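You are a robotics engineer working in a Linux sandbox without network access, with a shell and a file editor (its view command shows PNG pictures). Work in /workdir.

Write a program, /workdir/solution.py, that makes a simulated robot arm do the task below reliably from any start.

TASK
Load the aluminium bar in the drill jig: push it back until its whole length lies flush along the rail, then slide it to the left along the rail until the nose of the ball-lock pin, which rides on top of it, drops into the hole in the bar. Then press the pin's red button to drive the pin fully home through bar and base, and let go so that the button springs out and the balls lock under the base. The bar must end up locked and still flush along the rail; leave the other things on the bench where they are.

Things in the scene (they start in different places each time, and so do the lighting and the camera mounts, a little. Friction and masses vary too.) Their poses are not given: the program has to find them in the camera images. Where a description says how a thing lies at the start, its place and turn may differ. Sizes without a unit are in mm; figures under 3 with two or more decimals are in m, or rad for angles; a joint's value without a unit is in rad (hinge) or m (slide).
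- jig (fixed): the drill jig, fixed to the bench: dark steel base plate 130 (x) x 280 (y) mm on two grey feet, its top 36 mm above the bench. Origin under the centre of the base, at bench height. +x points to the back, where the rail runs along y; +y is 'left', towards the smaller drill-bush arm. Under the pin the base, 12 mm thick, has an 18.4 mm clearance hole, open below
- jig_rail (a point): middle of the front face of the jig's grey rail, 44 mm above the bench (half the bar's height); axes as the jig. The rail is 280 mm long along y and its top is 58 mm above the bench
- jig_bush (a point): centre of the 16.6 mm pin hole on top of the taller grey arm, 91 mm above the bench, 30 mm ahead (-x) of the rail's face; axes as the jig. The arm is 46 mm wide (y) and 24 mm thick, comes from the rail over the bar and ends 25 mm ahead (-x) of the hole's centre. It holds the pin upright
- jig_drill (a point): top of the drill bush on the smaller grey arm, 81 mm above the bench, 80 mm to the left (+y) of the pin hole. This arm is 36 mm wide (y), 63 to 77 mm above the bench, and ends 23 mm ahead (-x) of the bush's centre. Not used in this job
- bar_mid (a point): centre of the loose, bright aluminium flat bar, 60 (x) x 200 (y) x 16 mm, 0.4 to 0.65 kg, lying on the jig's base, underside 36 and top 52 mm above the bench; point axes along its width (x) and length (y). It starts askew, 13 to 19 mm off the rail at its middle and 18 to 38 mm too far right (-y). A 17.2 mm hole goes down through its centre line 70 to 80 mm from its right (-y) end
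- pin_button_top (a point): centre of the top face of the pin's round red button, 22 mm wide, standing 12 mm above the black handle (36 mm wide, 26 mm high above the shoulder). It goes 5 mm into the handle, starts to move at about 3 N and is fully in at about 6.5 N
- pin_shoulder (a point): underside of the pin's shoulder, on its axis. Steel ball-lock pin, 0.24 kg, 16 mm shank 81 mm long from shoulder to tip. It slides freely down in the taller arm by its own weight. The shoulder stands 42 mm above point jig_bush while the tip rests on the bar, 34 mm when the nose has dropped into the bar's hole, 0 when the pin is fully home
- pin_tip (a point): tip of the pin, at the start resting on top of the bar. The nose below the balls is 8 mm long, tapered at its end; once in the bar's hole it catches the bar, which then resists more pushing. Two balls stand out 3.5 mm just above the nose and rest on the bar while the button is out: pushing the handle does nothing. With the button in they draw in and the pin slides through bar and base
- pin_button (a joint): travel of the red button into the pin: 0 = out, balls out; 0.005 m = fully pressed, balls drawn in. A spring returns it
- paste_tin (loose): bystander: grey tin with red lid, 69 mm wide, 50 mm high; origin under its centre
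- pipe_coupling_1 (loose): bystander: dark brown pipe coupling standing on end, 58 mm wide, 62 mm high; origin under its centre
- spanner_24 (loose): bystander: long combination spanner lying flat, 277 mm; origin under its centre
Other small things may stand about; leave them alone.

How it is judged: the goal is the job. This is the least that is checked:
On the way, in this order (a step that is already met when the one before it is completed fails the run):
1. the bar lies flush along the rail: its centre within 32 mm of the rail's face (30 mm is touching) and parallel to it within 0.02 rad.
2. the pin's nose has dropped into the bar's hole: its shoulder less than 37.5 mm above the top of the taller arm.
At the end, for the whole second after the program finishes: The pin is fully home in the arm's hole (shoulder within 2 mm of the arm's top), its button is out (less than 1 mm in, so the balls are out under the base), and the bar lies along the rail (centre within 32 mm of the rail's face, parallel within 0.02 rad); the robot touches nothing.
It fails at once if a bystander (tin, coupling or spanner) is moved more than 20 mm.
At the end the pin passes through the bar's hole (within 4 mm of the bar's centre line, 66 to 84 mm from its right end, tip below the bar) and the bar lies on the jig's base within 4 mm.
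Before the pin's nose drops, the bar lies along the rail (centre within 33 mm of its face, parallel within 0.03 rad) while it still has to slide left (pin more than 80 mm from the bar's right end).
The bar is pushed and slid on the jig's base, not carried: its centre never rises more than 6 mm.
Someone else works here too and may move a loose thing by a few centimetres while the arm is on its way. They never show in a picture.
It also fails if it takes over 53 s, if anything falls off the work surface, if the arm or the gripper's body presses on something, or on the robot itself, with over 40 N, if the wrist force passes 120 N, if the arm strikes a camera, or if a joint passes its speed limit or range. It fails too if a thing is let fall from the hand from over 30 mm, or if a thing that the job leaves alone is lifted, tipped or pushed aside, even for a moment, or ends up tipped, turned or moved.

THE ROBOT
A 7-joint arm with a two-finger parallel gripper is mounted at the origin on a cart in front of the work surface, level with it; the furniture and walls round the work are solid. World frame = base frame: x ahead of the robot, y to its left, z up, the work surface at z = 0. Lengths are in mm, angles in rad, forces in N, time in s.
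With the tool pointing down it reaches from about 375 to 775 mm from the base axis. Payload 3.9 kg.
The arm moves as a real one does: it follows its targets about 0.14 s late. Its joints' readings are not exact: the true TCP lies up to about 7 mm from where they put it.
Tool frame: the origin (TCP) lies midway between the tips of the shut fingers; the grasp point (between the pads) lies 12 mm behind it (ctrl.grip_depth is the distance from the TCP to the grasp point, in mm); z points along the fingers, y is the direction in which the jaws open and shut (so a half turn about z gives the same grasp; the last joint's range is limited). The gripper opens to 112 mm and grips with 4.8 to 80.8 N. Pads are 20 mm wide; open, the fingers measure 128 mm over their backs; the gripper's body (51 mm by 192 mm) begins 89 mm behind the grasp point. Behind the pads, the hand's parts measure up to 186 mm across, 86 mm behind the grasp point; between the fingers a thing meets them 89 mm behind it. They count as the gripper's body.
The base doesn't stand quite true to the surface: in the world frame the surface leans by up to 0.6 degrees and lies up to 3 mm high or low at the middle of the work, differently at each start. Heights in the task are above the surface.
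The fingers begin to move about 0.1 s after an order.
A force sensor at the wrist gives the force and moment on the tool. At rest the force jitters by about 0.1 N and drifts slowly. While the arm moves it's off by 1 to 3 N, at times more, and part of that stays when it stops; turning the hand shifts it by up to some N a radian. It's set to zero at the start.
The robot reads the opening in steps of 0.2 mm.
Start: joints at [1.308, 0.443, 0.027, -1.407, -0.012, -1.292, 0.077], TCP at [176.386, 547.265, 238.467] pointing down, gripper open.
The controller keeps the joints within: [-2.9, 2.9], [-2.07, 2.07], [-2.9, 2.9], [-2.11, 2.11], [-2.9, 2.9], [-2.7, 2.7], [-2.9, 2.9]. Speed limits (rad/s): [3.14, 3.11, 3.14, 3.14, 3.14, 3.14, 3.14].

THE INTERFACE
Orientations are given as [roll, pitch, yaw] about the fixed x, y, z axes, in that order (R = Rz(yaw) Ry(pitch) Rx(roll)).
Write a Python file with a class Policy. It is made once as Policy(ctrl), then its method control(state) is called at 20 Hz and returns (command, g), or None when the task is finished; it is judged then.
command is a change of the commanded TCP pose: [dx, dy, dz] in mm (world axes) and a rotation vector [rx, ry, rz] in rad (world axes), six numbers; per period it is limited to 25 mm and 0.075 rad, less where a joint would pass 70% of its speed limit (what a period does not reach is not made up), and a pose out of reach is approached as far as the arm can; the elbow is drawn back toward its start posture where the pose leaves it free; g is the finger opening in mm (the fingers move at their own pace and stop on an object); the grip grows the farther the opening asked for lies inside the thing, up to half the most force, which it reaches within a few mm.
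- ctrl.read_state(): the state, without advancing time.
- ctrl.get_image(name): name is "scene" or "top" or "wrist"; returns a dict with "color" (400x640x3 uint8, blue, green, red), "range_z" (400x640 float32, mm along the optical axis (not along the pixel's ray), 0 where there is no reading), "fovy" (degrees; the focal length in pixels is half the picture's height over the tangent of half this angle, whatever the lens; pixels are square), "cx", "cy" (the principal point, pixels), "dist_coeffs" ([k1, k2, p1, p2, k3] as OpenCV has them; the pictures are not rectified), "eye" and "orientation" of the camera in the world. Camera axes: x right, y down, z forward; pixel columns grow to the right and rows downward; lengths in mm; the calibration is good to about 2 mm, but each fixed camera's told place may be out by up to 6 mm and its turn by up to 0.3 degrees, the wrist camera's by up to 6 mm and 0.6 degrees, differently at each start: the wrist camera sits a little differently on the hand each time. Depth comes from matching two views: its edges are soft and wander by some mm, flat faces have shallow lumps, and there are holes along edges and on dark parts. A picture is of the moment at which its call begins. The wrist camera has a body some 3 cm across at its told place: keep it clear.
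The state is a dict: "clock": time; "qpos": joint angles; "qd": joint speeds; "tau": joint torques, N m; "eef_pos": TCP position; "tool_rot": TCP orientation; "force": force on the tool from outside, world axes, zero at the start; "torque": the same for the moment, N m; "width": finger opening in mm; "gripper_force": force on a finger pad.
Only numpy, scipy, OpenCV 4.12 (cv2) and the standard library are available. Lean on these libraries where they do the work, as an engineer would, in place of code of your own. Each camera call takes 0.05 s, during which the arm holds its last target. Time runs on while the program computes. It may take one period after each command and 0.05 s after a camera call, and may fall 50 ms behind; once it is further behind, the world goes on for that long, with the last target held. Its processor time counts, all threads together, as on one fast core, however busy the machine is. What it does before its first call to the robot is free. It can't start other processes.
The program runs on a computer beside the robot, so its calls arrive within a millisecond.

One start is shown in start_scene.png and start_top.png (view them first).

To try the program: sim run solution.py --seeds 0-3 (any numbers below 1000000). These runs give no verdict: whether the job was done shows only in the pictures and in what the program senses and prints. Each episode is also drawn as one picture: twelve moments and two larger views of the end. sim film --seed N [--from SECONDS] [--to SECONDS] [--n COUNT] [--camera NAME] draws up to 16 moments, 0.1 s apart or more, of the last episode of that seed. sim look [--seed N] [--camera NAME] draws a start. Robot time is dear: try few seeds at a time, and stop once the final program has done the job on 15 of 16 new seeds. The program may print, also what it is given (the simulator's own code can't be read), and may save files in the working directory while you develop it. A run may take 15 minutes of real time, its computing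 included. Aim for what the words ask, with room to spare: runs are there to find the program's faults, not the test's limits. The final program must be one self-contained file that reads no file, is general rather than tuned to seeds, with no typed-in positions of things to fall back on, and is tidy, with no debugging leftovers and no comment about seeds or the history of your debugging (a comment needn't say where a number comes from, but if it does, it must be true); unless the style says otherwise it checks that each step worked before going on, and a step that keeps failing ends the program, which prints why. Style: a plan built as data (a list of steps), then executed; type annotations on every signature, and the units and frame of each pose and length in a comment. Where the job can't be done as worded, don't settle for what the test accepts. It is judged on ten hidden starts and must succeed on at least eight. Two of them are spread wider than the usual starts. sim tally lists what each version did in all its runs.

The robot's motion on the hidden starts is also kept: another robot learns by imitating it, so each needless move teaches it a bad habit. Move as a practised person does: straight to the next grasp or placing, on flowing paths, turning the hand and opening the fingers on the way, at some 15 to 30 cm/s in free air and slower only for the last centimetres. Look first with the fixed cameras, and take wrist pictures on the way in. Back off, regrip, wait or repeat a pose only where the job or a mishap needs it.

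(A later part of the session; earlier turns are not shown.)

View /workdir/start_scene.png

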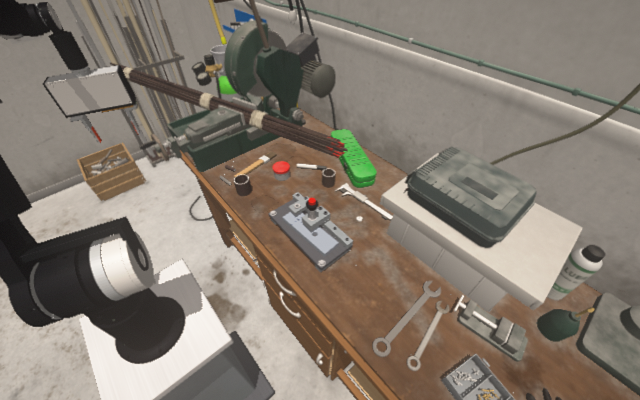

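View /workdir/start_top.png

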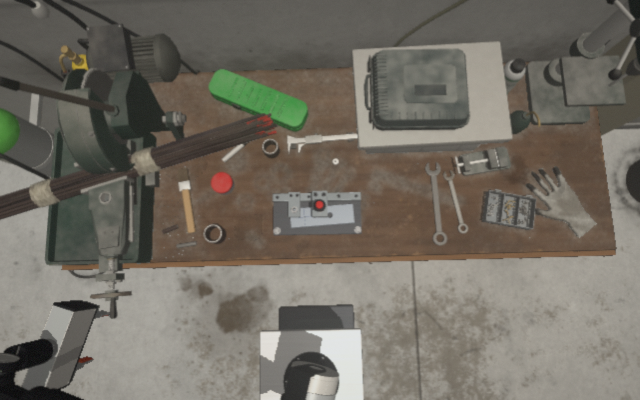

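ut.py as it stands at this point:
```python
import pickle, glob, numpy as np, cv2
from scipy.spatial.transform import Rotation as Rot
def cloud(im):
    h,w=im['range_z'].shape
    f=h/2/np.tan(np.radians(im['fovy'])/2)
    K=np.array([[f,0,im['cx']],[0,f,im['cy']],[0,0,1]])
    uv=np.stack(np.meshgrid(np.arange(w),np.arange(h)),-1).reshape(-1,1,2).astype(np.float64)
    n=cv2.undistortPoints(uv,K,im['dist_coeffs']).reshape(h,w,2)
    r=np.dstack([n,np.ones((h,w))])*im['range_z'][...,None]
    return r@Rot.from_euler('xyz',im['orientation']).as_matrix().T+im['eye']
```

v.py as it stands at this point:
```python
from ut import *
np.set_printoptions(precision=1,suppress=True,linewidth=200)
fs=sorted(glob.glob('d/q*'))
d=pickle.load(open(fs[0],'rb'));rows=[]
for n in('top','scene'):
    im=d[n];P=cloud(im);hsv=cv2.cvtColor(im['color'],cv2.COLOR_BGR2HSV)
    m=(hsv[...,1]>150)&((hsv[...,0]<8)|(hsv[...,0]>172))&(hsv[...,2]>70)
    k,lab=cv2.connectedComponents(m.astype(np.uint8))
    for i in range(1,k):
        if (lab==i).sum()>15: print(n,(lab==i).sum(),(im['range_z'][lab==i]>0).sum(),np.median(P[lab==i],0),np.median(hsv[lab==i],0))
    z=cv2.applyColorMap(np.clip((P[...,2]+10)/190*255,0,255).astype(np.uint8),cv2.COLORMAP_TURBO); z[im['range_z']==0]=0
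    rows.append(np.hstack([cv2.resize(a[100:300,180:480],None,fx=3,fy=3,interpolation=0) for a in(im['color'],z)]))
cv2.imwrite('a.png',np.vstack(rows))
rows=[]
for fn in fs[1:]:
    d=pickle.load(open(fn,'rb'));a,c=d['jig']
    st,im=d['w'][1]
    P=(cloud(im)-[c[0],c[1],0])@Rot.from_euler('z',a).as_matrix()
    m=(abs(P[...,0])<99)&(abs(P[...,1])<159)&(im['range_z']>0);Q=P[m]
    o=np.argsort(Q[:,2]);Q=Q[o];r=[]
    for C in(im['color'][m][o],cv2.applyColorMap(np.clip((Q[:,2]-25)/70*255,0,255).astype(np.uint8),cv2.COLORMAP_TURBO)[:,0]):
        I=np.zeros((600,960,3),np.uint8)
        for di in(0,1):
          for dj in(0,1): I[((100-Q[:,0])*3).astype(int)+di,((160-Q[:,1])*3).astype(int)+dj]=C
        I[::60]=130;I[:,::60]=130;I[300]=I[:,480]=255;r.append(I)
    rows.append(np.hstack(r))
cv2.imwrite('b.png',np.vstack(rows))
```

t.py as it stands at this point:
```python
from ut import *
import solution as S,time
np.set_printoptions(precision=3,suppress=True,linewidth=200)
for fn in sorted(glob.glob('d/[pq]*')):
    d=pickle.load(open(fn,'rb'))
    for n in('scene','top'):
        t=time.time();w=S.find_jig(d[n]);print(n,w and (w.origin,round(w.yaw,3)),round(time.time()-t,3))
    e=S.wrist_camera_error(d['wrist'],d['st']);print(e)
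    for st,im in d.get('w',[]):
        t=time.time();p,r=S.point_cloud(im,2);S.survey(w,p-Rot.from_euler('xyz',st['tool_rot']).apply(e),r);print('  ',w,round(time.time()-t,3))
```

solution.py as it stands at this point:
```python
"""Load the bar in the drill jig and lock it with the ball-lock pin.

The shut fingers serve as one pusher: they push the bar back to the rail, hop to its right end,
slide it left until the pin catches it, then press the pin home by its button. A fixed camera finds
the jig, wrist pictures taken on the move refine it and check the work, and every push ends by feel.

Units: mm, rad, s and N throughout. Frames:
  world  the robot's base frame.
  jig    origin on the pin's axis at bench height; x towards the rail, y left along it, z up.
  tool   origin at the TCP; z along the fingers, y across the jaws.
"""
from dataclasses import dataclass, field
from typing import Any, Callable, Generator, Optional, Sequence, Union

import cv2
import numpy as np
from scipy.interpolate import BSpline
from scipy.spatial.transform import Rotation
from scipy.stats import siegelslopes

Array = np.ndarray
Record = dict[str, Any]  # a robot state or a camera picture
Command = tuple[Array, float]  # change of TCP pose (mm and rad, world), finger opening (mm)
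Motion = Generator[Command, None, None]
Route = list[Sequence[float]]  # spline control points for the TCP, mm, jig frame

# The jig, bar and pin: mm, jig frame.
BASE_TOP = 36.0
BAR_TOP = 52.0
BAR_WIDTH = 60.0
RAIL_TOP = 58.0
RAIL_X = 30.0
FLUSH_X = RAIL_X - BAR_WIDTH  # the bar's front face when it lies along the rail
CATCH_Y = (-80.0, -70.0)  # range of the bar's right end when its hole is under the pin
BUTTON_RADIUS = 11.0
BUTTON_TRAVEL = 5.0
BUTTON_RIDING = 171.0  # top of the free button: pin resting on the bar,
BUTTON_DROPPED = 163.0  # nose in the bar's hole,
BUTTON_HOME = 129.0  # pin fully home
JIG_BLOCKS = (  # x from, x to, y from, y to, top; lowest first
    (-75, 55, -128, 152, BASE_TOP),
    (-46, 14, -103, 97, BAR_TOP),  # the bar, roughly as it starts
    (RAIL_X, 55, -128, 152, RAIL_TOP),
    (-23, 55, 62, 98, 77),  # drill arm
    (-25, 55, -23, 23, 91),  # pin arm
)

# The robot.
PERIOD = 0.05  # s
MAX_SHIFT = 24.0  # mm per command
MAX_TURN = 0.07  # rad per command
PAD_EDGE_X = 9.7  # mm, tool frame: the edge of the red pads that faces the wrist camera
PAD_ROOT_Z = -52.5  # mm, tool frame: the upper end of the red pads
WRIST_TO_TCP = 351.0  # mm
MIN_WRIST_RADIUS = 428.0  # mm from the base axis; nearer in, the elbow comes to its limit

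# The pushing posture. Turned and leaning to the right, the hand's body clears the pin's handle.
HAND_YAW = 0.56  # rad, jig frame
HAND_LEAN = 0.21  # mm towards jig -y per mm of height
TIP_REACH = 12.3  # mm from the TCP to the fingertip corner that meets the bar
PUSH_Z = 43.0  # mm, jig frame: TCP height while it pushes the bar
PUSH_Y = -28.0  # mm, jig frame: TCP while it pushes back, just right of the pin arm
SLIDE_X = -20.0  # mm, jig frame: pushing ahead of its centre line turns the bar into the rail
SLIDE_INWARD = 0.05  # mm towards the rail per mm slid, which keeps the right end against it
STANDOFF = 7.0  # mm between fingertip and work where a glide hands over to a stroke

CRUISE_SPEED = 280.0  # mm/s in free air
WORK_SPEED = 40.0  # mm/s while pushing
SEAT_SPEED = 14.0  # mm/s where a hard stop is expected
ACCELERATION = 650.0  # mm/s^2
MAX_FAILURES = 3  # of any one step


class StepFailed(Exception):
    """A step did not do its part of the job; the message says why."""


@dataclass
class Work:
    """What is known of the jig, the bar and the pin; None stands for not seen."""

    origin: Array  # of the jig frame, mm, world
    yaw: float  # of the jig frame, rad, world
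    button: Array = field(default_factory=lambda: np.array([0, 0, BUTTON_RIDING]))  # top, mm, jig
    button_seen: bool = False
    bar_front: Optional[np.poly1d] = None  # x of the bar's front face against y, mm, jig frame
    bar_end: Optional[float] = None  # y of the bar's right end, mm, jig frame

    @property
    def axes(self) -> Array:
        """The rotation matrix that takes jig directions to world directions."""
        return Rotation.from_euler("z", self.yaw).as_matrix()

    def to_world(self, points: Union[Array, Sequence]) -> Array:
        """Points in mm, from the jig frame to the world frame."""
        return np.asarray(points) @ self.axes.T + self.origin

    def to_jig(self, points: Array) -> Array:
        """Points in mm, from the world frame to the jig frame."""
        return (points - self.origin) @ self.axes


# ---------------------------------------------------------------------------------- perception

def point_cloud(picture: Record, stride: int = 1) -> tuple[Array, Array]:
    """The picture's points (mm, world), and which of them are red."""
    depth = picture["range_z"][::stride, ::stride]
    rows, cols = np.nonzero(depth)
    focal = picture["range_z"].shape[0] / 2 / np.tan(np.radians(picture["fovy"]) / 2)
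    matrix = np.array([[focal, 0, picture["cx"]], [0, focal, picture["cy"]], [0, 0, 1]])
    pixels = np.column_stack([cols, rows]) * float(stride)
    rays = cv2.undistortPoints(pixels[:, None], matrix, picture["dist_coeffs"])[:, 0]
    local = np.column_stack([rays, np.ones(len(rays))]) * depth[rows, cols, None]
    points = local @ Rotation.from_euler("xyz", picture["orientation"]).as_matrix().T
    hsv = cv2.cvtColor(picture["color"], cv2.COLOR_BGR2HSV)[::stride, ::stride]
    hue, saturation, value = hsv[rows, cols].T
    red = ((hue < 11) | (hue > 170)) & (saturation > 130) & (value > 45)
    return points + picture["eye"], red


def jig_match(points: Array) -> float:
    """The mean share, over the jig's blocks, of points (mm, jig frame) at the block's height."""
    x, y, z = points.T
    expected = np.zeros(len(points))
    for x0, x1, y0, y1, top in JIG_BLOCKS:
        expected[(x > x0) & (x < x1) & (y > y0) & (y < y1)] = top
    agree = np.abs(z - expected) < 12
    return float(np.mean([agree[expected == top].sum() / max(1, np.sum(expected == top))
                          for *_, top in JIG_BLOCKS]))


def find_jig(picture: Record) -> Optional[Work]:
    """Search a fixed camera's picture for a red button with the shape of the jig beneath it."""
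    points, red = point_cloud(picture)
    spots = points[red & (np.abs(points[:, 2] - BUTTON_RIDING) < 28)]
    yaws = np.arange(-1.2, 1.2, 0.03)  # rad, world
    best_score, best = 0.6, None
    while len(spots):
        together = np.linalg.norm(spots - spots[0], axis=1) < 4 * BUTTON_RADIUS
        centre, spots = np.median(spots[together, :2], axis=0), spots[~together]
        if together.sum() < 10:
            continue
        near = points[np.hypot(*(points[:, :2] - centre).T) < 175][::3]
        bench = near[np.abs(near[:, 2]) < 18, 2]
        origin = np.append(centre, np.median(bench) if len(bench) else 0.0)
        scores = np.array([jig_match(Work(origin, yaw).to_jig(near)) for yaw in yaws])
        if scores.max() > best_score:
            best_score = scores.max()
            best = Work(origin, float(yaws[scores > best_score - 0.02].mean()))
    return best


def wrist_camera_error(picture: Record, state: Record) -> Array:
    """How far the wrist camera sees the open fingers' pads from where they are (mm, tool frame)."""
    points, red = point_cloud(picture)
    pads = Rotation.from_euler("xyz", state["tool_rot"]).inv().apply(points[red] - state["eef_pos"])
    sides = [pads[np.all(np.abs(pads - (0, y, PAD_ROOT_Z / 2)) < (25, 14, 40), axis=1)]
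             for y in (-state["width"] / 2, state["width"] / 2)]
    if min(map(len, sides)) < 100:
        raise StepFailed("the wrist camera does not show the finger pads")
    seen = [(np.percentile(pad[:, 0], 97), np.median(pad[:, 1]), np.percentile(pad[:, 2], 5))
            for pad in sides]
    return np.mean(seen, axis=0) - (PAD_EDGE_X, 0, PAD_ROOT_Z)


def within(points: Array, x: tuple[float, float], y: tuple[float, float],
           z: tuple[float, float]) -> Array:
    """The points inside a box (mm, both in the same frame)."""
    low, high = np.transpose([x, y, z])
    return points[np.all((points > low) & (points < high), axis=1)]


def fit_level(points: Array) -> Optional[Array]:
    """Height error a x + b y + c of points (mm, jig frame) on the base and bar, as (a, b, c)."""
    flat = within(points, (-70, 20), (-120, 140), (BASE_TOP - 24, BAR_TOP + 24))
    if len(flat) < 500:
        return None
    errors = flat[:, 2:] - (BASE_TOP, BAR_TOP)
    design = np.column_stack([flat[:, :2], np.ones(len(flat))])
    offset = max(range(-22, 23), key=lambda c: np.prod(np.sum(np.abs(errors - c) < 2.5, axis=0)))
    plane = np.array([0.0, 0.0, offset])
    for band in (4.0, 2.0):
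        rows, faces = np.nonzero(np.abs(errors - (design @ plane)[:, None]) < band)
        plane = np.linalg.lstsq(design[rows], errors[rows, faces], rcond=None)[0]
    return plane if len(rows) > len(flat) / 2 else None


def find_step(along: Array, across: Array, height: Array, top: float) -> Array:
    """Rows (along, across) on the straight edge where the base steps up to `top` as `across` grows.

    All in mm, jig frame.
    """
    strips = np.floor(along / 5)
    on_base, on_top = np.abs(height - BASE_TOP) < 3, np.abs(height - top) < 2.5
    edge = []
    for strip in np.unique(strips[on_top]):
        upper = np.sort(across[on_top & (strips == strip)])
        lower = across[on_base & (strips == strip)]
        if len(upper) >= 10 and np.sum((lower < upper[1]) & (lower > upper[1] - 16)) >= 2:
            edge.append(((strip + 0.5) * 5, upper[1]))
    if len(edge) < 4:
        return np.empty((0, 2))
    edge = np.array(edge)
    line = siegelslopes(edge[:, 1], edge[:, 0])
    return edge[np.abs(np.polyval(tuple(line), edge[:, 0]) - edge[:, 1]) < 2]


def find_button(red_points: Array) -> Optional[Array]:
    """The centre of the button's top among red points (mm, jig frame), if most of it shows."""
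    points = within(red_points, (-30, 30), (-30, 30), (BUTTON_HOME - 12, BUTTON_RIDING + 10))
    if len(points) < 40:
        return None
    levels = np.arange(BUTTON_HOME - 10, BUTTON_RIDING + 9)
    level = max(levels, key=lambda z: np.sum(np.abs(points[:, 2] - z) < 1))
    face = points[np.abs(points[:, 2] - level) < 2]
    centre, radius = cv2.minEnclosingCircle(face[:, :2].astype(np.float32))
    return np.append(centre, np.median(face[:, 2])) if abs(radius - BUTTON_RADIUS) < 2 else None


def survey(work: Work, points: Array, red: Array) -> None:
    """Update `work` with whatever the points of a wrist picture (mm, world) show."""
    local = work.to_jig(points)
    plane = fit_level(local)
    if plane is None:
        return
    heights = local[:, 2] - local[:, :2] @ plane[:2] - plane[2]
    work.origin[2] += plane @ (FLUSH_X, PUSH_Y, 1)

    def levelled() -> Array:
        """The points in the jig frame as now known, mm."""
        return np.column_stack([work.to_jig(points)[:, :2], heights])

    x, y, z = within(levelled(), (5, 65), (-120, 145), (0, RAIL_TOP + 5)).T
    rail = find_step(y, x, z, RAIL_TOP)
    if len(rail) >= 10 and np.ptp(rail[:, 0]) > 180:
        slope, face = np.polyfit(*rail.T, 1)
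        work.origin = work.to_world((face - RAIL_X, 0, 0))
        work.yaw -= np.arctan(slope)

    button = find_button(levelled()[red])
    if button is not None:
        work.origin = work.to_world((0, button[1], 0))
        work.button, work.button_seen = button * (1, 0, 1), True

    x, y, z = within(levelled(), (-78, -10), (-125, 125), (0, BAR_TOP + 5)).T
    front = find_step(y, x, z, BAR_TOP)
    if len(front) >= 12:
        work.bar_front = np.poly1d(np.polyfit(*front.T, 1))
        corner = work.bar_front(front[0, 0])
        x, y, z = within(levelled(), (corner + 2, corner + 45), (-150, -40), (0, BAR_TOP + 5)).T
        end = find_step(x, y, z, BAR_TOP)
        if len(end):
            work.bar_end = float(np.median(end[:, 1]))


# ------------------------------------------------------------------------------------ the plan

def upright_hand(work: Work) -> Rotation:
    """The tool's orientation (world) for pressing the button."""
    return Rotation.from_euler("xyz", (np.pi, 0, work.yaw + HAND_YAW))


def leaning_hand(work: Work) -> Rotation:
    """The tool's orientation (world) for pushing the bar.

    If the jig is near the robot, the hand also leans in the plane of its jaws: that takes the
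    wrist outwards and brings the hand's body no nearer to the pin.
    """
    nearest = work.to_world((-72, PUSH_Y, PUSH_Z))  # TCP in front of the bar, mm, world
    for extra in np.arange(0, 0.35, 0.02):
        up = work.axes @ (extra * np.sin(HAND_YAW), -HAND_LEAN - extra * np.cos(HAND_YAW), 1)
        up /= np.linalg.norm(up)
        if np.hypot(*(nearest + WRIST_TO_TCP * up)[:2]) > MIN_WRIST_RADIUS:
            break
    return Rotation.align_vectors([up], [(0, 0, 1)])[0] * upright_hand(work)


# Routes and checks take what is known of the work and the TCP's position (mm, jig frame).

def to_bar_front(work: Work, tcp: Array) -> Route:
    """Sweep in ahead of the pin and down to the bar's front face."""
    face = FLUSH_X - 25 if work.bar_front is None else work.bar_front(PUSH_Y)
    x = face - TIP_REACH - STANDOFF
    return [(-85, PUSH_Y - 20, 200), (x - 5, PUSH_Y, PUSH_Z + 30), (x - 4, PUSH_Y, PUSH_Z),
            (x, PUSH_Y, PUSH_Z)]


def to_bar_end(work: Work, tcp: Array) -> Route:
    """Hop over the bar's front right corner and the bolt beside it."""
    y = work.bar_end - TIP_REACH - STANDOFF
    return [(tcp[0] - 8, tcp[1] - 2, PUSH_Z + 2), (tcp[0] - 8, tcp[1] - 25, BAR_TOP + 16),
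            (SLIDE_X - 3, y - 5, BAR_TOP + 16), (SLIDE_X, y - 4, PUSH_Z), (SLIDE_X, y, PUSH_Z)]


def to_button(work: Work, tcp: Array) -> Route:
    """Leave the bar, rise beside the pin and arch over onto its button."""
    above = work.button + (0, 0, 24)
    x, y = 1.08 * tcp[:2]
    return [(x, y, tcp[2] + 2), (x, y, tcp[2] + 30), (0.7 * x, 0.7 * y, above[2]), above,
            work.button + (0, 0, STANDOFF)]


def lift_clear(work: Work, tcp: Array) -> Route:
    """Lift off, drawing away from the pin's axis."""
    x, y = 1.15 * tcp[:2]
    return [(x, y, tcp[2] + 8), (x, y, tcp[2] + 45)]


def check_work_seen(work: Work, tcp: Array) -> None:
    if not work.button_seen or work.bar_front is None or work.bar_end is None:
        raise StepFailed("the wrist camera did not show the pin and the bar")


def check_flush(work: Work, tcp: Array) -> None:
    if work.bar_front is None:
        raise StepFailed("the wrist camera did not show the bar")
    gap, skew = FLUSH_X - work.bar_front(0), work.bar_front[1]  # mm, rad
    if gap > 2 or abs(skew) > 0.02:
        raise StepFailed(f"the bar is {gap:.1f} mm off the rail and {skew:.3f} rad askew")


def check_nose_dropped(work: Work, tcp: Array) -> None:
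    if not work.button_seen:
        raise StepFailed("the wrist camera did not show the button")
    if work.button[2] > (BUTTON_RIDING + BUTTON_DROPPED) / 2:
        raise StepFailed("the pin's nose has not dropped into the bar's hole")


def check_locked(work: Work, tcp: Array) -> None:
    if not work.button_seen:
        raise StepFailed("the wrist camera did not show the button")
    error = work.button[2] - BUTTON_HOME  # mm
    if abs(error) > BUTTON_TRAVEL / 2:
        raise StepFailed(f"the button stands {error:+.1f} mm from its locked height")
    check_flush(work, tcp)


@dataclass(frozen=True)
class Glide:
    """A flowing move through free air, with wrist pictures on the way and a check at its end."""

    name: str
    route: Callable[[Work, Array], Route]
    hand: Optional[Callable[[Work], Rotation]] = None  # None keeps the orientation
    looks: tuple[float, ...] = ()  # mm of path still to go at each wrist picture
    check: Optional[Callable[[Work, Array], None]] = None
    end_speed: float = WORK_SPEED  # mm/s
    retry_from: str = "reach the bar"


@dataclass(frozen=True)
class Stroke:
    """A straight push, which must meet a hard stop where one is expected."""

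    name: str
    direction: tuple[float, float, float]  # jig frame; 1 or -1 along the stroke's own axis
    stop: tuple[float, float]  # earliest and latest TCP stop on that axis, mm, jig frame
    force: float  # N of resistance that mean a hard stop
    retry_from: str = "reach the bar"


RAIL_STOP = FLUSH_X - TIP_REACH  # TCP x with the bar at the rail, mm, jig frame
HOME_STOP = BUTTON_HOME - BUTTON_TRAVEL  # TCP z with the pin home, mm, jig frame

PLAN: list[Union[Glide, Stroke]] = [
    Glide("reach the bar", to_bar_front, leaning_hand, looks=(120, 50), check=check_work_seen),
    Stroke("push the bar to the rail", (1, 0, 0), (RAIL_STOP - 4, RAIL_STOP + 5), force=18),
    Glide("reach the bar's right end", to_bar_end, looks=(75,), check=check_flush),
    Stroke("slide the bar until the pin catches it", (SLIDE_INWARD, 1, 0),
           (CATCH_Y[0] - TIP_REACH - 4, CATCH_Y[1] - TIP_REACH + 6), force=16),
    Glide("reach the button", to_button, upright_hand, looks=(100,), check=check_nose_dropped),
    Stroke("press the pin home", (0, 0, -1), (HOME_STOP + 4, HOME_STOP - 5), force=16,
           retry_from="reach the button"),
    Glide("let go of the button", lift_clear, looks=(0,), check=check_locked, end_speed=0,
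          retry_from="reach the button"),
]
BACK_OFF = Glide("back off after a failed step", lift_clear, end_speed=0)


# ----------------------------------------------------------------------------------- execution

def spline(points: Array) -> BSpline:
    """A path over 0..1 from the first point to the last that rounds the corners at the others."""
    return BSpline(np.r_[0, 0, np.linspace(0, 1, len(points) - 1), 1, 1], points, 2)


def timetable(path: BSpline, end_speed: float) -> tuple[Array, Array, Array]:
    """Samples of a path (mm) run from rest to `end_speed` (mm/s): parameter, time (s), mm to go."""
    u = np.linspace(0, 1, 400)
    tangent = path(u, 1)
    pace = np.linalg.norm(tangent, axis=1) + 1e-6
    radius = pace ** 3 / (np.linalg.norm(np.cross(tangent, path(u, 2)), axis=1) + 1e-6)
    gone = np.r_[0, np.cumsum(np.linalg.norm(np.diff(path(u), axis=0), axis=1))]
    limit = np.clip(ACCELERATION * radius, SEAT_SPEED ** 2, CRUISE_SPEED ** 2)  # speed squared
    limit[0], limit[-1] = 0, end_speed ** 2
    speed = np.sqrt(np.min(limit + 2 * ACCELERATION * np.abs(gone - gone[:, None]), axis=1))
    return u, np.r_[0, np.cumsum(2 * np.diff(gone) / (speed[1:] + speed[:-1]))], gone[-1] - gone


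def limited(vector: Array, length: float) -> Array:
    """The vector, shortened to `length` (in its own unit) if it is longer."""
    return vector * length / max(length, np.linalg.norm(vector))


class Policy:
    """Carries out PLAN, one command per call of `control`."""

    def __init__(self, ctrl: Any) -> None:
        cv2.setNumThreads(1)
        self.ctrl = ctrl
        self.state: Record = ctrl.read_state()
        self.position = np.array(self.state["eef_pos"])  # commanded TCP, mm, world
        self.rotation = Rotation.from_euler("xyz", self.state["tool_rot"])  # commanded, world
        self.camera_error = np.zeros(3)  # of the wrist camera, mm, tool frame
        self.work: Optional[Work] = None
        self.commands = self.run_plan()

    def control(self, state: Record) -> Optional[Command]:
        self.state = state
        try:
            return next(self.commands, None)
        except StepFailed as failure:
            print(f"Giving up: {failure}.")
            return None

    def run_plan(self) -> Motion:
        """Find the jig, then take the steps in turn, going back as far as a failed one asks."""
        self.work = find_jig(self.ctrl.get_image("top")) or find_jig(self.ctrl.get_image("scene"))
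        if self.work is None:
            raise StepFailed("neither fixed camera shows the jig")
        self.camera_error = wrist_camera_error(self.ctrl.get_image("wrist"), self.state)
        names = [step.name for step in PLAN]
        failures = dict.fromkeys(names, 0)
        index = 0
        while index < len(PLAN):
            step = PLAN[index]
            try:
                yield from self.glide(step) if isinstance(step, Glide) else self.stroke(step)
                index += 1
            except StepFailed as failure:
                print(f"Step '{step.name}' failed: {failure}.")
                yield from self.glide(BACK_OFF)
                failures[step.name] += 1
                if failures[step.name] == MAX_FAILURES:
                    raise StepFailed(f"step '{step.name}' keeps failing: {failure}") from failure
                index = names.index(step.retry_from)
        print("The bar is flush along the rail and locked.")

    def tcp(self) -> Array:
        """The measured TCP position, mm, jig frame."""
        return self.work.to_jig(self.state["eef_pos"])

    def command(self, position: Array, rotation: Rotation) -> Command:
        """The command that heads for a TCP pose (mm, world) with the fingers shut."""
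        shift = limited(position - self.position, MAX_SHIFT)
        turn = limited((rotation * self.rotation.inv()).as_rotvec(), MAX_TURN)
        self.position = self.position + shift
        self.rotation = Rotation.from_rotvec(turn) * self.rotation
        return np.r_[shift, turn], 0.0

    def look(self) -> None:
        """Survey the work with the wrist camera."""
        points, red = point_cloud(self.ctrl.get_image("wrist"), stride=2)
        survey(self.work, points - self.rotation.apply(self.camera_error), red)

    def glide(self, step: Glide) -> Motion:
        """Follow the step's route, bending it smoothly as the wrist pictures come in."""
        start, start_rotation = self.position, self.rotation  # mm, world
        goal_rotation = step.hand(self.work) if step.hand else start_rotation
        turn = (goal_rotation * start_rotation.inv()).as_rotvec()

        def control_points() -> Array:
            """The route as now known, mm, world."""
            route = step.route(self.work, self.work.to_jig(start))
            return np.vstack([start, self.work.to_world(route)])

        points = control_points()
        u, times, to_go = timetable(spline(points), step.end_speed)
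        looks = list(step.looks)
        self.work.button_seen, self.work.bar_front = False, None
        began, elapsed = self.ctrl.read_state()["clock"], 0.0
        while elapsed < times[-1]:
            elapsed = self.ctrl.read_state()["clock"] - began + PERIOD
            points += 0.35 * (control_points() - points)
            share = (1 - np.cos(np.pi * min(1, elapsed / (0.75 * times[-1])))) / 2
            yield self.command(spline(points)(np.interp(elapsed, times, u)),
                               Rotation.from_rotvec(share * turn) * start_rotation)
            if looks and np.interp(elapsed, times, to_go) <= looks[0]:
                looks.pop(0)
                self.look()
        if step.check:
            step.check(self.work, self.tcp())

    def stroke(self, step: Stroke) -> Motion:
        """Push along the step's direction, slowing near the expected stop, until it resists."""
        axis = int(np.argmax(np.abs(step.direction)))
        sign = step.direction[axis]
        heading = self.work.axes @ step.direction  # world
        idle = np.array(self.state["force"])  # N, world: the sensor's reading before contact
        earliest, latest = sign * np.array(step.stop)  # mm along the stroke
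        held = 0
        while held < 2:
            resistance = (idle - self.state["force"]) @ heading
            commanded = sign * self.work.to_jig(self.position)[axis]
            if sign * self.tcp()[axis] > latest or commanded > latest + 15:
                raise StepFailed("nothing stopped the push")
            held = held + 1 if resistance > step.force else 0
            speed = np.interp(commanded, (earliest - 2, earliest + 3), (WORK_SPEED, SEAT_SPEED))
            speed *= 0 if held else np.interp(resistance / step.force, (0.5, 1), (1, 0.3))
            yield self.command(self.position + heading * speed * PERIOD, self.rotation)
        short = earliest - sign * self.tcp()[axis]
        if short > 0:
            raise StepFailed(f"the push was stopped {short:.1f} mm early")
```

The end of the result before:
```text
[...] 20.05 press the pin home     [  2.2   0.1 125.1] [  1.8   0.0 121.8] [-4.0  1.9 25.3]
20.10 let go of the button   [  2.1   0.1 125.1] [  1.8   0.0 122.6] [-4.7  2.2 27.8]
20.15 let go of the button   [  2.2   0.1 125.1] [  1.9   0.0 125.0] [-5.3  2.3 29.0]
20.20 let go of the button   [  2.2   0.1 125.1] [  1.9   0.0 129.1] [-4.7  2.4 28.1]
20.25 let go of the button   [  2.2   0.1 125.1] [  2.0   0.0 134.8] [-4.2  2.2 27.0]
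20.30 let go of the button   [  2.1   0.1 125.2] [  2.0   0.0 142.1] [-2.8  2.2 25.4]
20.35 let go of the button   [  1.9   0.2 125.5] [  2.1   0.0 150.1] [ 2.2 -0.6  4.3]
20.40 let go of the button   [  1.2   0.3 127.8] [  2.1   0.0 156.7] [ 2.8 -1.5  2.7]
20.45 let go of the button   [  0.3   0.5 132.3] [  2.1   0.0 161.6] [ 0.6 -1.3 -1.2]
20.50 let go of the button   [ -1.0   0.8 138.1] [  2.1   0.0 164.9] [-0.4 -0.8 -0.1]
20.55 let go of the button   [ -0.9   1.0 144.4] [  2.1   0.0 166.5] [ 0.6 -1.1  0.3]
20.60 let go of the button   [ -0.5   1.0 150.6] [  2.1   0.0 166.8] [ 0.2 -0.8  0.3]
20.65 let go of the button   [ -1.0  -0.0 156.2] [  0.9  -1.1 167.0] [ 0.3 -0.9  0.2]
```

```bash
cd /workdir; cat > v.py <<'E'
from ut import *
import sys
ims=[]
for fn in sys.argv[1:]:
    fn,idx=fn.split(':')
    d=pickle.load(open(fn,'rb'));w=[im for n,st,im in d['ims'] if n=='wrist'][1:]
    ims+=[w[int(i)]['color'] for i in idx.split(',')]
while len(ims)%3: ims.append(ims[0]*0)
cv2.imwrite('a.png',np.vstack([np.hstack(ims[i:i+3]) for i in range(0,len(ims),3)]))
E
python3 v.py d/r1799218309523.pkl:0,1,2 d/r1799218359042.pkl:0,1,2,8,9,10
```

View /workdir/a.png

View /workdir/pics/film_7_3.png

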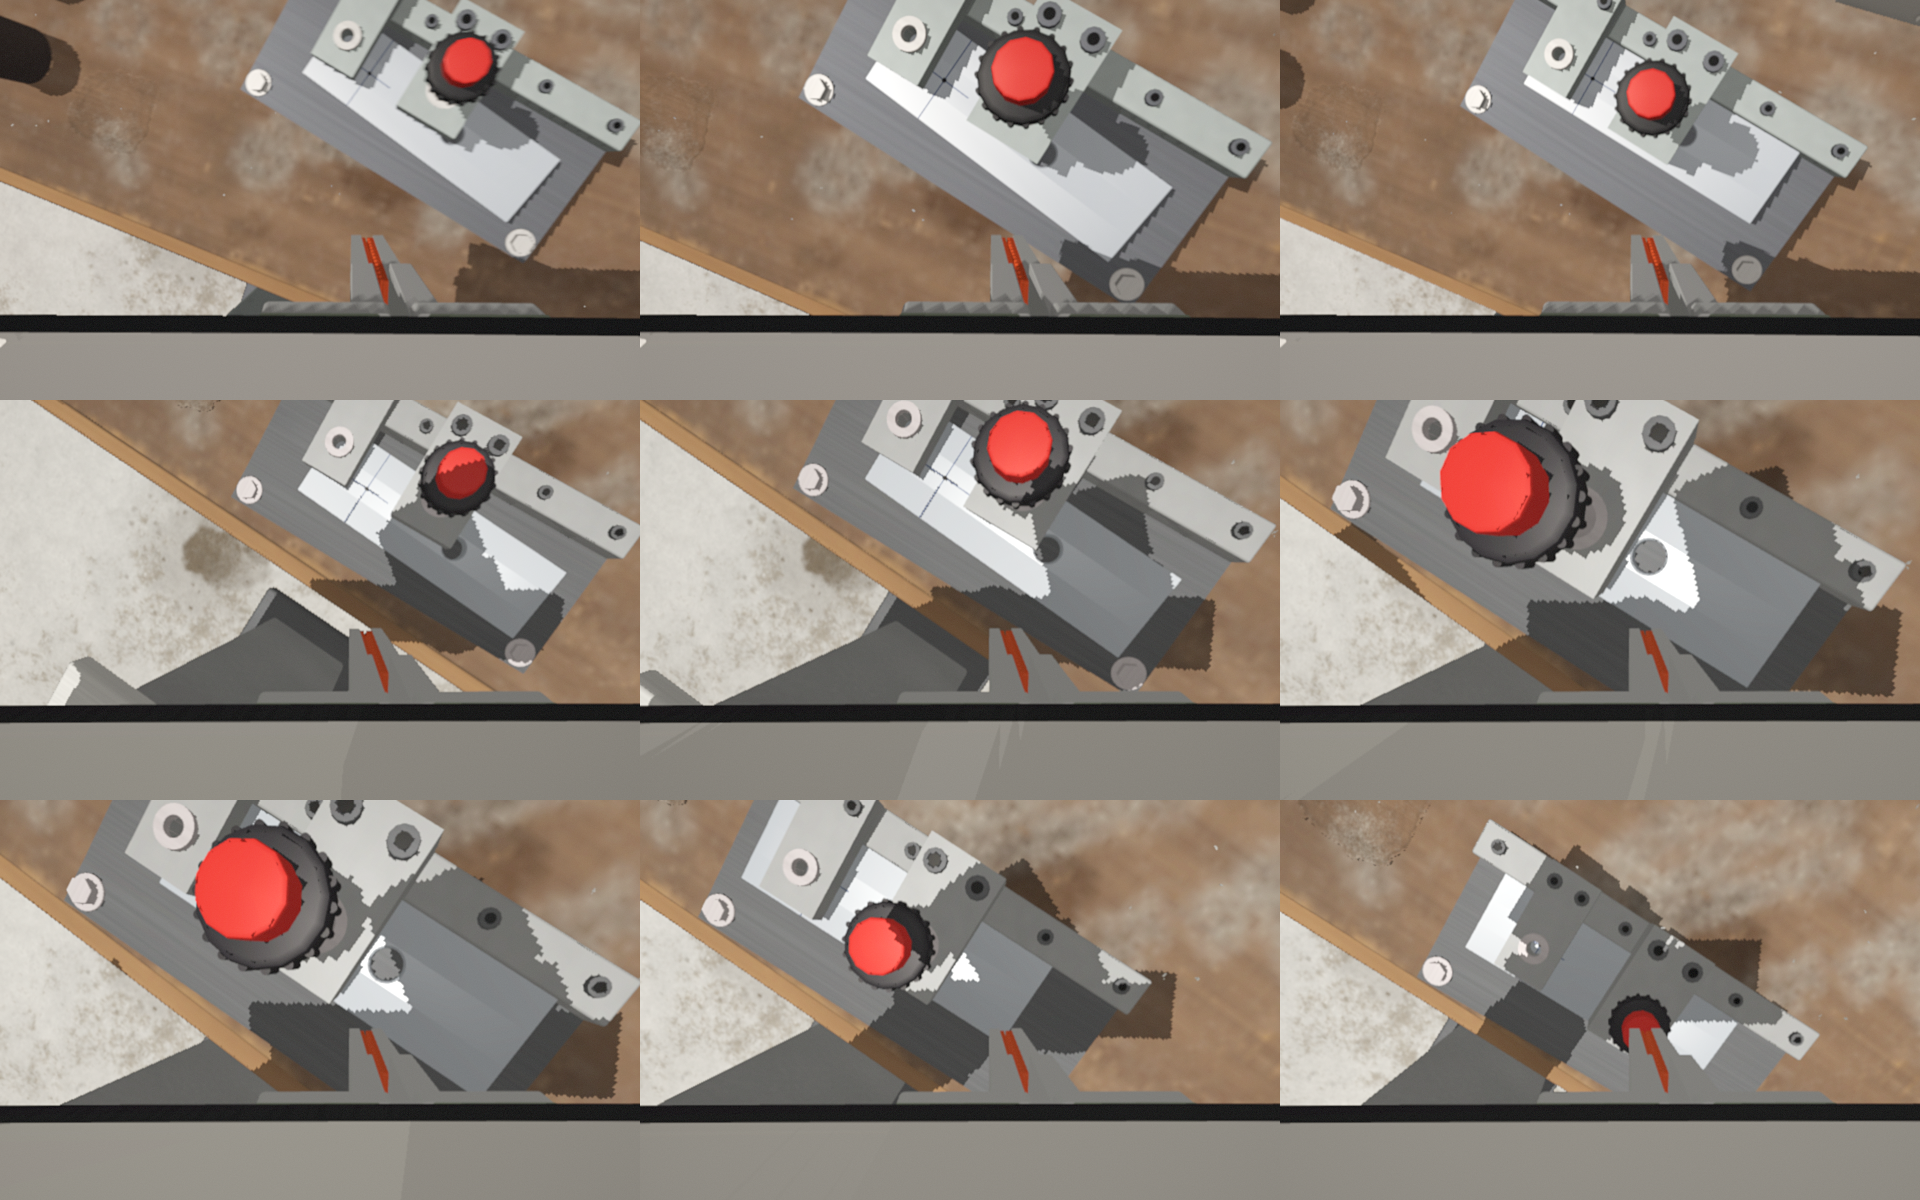

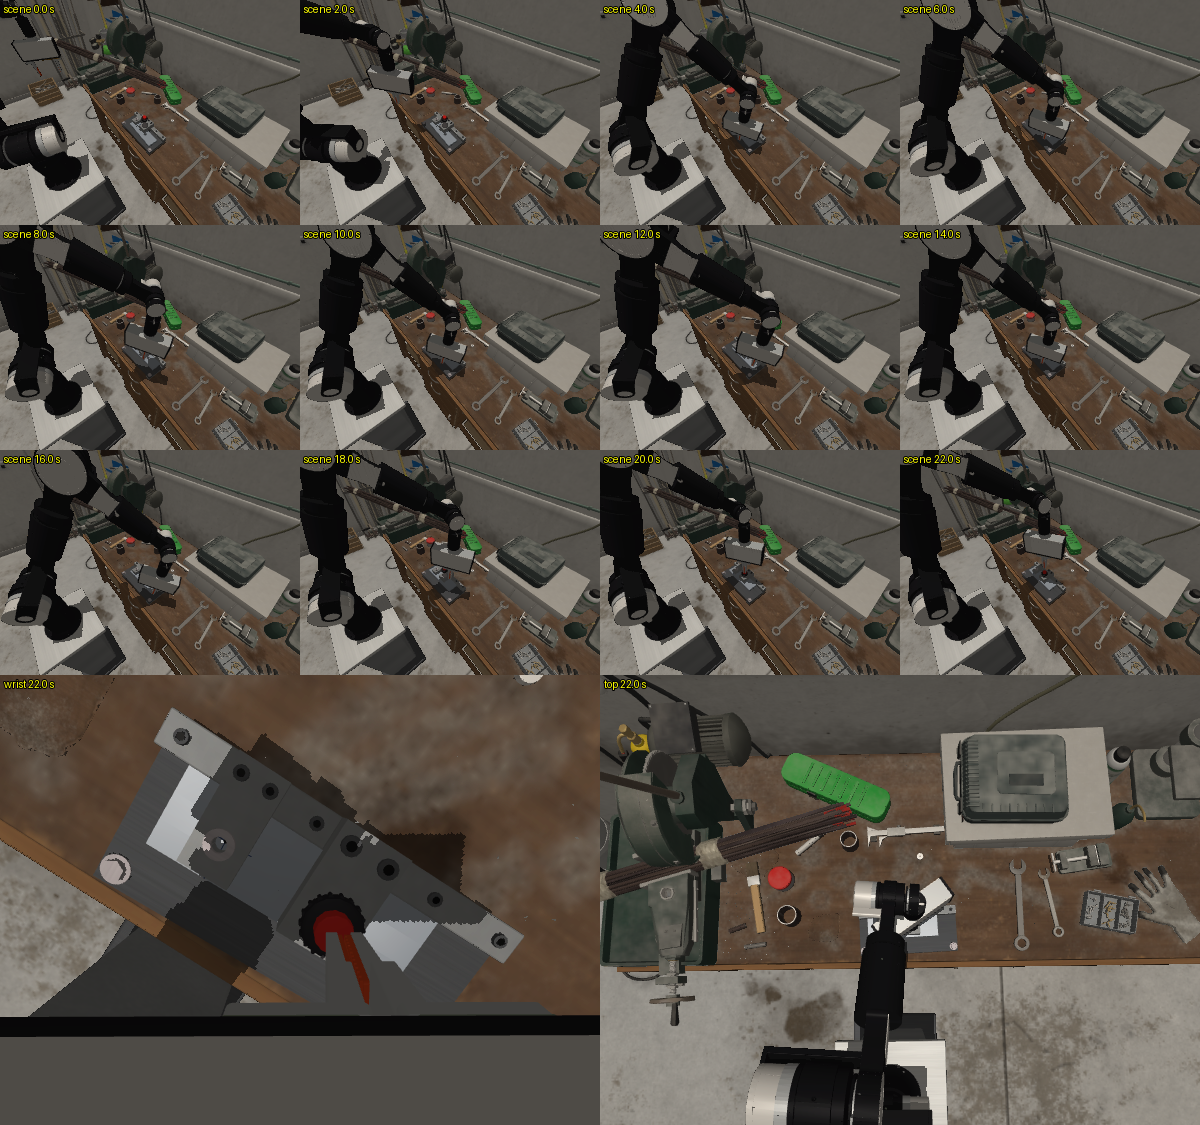

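```bash
cd /workdir; cat > ed.py <<'E'
s=open('solution.py').read()
def rep(a,b):
    global s
    assert s.count(a)==1,(s.count(a),a); s=s.replace(a,b)
def between(a,b,new):
    global s
    i=s.index(a);j=s.index(b,i);s=s[:i]+new+s[j:]
rep('''    button: Array = field(''','''    yaw_weight: float = 0.0  # mm^2: spread of the edge points that the yaw rests on
    button: Array = field(''')
between('def find_step','    if len(edge) < 4','''def find_step(along: Array, across: Array, height: Array, top: float) -> Array:
    """Rows (along, across) on the straight edge where `height` steps up to `top` as `across` grows.

    All in mm, jig frame. Lower ground must show next to the edge, or it may be a mere outline of
    something in front of the camera.
    """
    strips = np.floor(along / 5)
    below, on_top = height < top - 12, np.abs(height - top) < 2.5
    edge = []
    for strip in np.unique(strips[on_top]):
        upper = np.sort(across[on_top & (strips == strip)])
        lower = across[below & (strips == strip)]
        if len(upper) >= 6 and np.sum((lower < upper[1]) & (lower > upper[1] - 16)) >= 2:
            edge.append(((strip + 0.5) * 5, upper[1]))
''')
rep('''def survey(''','''def align_to_rail(work: Work, points: Array) -> None:
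    """Turn and shift the jig frame onto the rail and the base's front edge (points: mm, jig)."""
    x, y, z = within(points, (5, 65), (-120, 145), (0, RAIL_TOP + 5)).T
    rail = find_step(y, x, z, RAIL_TOP, drop=4.5)
    if len(rail) < 8:
        return
    x, y, z = within(points, (-110, -55), (-100, 120), (-10, BASE_TOP + 5)).T
    base = find_step(y, x, z, BASE_TOP)
    y, x = np.vstack([edge - edge.mean(axis=0) for edge in (rail, base) if len(edge)]).T
    on_rail = work.to_world((rail[:, 1].mean(), rail[:, 0].mean(), 0))  # mm, world
    work.yaw_weight += y @ y
    work.yaw -= x @ y / work.yaw_weight
    work.origin = work.to_world((work.to_jig(on_rail)[0] - RAIL_X, 0, 0))


def survey(''')
rep("height: Array, top: float) -> Array:","height: Array, top: float, drop: float = 12) -> Array:")
rep("height < top - 12,","height < top - drop,")
rep('''Lower ground must show next to the edge, or it may be a mere outline of
    something in front of the camera.''','''Ground lower by `drop` must show next to the edge, or it may be no more
    than the outline of something in front of the camera.''')
between('    x, y, z = within(levelled(), (5, 65)','    button = find_button(lev','    align_to_rail(work, levelled())\n')
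rep("if len(front) >= 12:","if len(front) >= 8:")
between('# Routes and checks take','def check_work_seen','''# A route takes what is known of the work and the measured TCP at its start (mm, jig frame).
# Those that follow a stroke first draw back from it, to unload the arm before it moves on.

def to_bar_front(work: Work, tcp: Array) -> Route:
    """Sweep in ahead of the pin and down to the bar's front face."""
    face = FLUSH_X - 25 if work.bar_front is None else work.bar_front(PUSH_Y)
    x = face - TIP_REACH - STANDOFF
    bend = np.array([-85, PUSH_Y + 10, BUTTON_RIDING])
    return [bend + limited((tcp - bend) / 2, 200), bend, (x - 5, PUSH_Y, PUSH_Z + 20),
            (x - 4, PUSH_Y, PUSH_Z), (x, PUSH_Y, PUSH_Z)]


def to_bar_end(work: Work, tcp: Array) -> Route:
    """Hop over the bar's front right corner and the bolt beside it."""
    y = work.bar_end - TIP_REACH - STANDOFF
    return [tcp + (-7, 0, 1), (tcp[0] - 7, tcp[1] - 25, BAR_TOP + 16),
            (SLIDE_X - 3, y - 5, BAR_TOP + 16), (SLIDE_X, y - 4, PUSH_Z), (SLIDE_X, y, PUSH_Z)]


def to_button(work: Work, tcp: Array) -> Route:
    """Leave the bar, rise beside the pin and arch over onto its button."""
    above = work.button + (0, 0, 26)
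    x, y = 1.12 * tcp[:2]
    return [(x, y, tcp[2] + 1), (x, y, (3 * tcp[2] + above[2]) / 4), (0.7 * x, 0.7 * y, above[2]),
            above, work.button + (0, 0, STANDOFF)]


def lift_clear(work: Work, tcp: Array) -> Route:
    """Lift off, drawing away from the pin's axis."""
    x, y = tcp[:2] + limited(0.2 * tcp[:2], 10)
    return [(x, y, tcp[2] + 2), (x, y, tcp[2] + 20), (x, y, tcp[2] + 45)]


''')
s=s.replace("(work: Work, tcp: Array) -> None:","(work: Work) -> None:").replace("check_flush(work, tcp)","check_flush(work)")
rep("Callable[[Work, Array], None]] = None","Callable[[Work], None]] = None  # raises StepFailed")
rep("step.check(self.work, self.tcp())","step.check(self.work)")
rep("    force: float  # N of resistance that mean a hard stop\n","")
rep("looks=(120, 50)","looks=(105, 40)")
rep("(RAIL_STOP - 4, RAIL_STOP + 5), force=18)","(RAIL_STOP - 3, RAIL_STOP + 6))")
rep("(CATCH_Y[0] - TIP_REACH - 4, CATCH_Y[1] - TIP_REACH + 6), force=16)","(CATCH_Y[0] - TIP_REACH - 2, CATCH_Y[1] - TIP_REACH + 8))")
rep("(HOME_STOP + 4, HOME_STOP - 5), force=16,","(HOME_STOP + 5, HOME_STOP - 5),")
rep("looks=(75,)","looks=(85,)")
rep("MAX_FAILURES = 3","""SEAT_FORCE = 12.0  # N of resistance that end a push where its stop is expected
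JAM_FORCE = 28.0  # N of resistance that end a move anywhere else
MAX_FAILURES = 3""")
rep("SEAT_SPEED = 14.0","SEAT_SPEED = 16.0")
rep("""        goal_rotation = step.hand""","""        tcp = self.state["eef_pos"]  # mm, world
        goal_rotation = step.hand""")
rep("self.work.to_jig(start))","self.work.to_jig(tcp))")
rep("""            if looks and np""","""            if elapsed > UNLOAD_TIME and np.linalg.norm(self.state["force"]) > JAM_FORCE:
                raise StepFailed("the hand ran into something")
            if looks and np""")
rep("MAX_SHIFT = 24","UNLOAD_TIME = 0.6  # s for the force of a push to die away once the arm is sent back\nMAX_SHIFT = 24")
i=s.index("        held = 0\n")
s=s[:i]+'''        while True:
            resistance = (idle - self.state["force"]) @ heading
            reached = sign * self.tcp()[axis]
            commanded = sign * self.work.to_jig(self.position)[axis]
            if reached > latest or commanded > latest + 15:
                raise StepFailed("nothing stopped the push")
            if reached > earliest and resistance > SEAT_FORCE:
                return
            if resistance > JAM_FORCE:
                raise StepFailed(f"the push was stopped {earliest - reached:.1f} mm early")
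            speed = np.interp(commanded, (earliest, earliest + 5), (WORK_SPEED, SEAT_SPEED))
            if resistance > SEAT_FORCE:
                speed = SEAT_SPEED
            yield self.command(self.position + heading * speed * PERIOD, self.rotation)
'''
open('solution.py','w').write(s)
E
python3 ed.py
cat > t.py <<'E'
from ut import *
import solution as S,time,sys
np.set_printoptions(precision=2,suppress=True,linewidth=200)
for fn in sys.argv[1:] or sorted(glob.glob('d/r*')):
    d=pickle.load(open(fn,'rb'));print(fn)
    w=S.find_jig(d['ims'][0][2]);W=[(st,im) for n,st,im in d['ims'] if n=='wrist']
    for (st,im),pr in zip(W[1:],d['pri']):
        w.button_seen=False;w.bar_front=None
        p,r=S.point_cloud(im,2);S.survey(w,p-pr[2],r)
        print('  tcp',w.to_jig(st['eef_pos']).round(),w.origin,'yaw %.4f %d'%(w.yaw,w.yaw_weight/1000),w.button if w.button_seen else None,None if w.bar_front is None else '%.2f %.4f'%(w.bar_front[0],w.bar_front[1]),w.bar_end and round(w.bar_end,1))
E
python3 t.py
```

```text
d/r1799218309523.pkl
  tcp [-106.  -10.  181.] [ 582.03 -106.58   -6.44] yaw -0.2080 270 [  0.09   0.   170.97] -44.71 0.0906 -96.5
  tcp [-72. -34. 116.] [ 582.33 -106.19   -6.27] yaw -0.2077 491 [ -0.08   0.   171.  ] -45.13 0.0909 -96.5
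  tcp [-68. -39. 157.] [ 582.52 -106.2    -6.2 ] yaw -0.2078 743 [  0.01   0.   170.92] -29.33 -0.0014 -93.7
  tcp [-63. -35. 118.] [ 582.44 -106.18   -6.07] yaw -0.2077 895 [ -0.26  -0.   171.01] -29.83 -0.0020 -94.5
  tcp [-67. -40. 157.] [ 583.01 -104.52   -6.14] yaw -0.2074 1142 [  0.79   0.   170.99] -29.23 -0.0012 -96.7
  tcp [-64. -42. 118.] [ 582.83 -104.12   -6.  ] yaw -0.2076 1266 [  1.     0.   171.01] -29.56 -0.0023 -97.6
d/r1799218359042.pkl
  tcp [-95.  -6. 174.] [471.28 -63.1   -8.49] yaw 0.0444 272 [ -0.7    0.   171.06] -47.43 0.0676 -102.2
  tcp [-75. -36. 116.] [471.61 -63.47  -8.11] yaw 0.0428 487 [ -0.65  -0.   170.94] -47.94 0.0687 -101.4
  tcp [-40. -54.  59.] [471.92 -63.02  -7.59] yaw 0.0428 595 [ -0.23   0.   170.92] -30.16 -0.0038 -105.5
  tcp [-74. -61. 161.] [471.67 -62.66  -7.94] yaw 0.0428 803 [ -0.8    0.   170.95] -29.32 -0.0031 -104.0
  tcp [-69. -39. 126.] [471.62 -62.69  -7.9 ] yaw 0.0429 959 [ -0.5   -0.   170.99] -29.60 -0.0015 -105.0
  tcp [-41. -50.  60.] [471.97 -62.9   -7.47] yaw 0.0431 1065 [ -0.73  -0.   170.93] -29.81 -0.0011 -107.8
  tcp [-72. -61. 161.] [471.53 -62.4   -7.87] yaw 0.0428 1257 [ -0.56   0.   170.98] -29.09 -0.0046 -106.1
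  tcp [-69. -41. 128.] [471.52 -62.35  -7.86] yaw 0.0428 1429 [ -0.29   0.   170.96] -29.26 -0.0006 -106.8
  tcp [-40. -48.  60.] [472.05 -62.71  -7.44] yaw 0.0429 1535 [ -0.36  -0.   170.88] -29.80 -0.0029 -107.6
  tcp [-17. -68. 118.] [472.33 -62.99  -7.47] yaw 0.0432 1710 [  0.57  -0.   162.83] -30.46 -0.0007 -73.2
  tcp [ -1.  -0. 156.] [471.8  -61.87  -7.72] yaw 0.0434 2009 [  0.08   0.   128.75] -30.23 0.0022 -74.9
```

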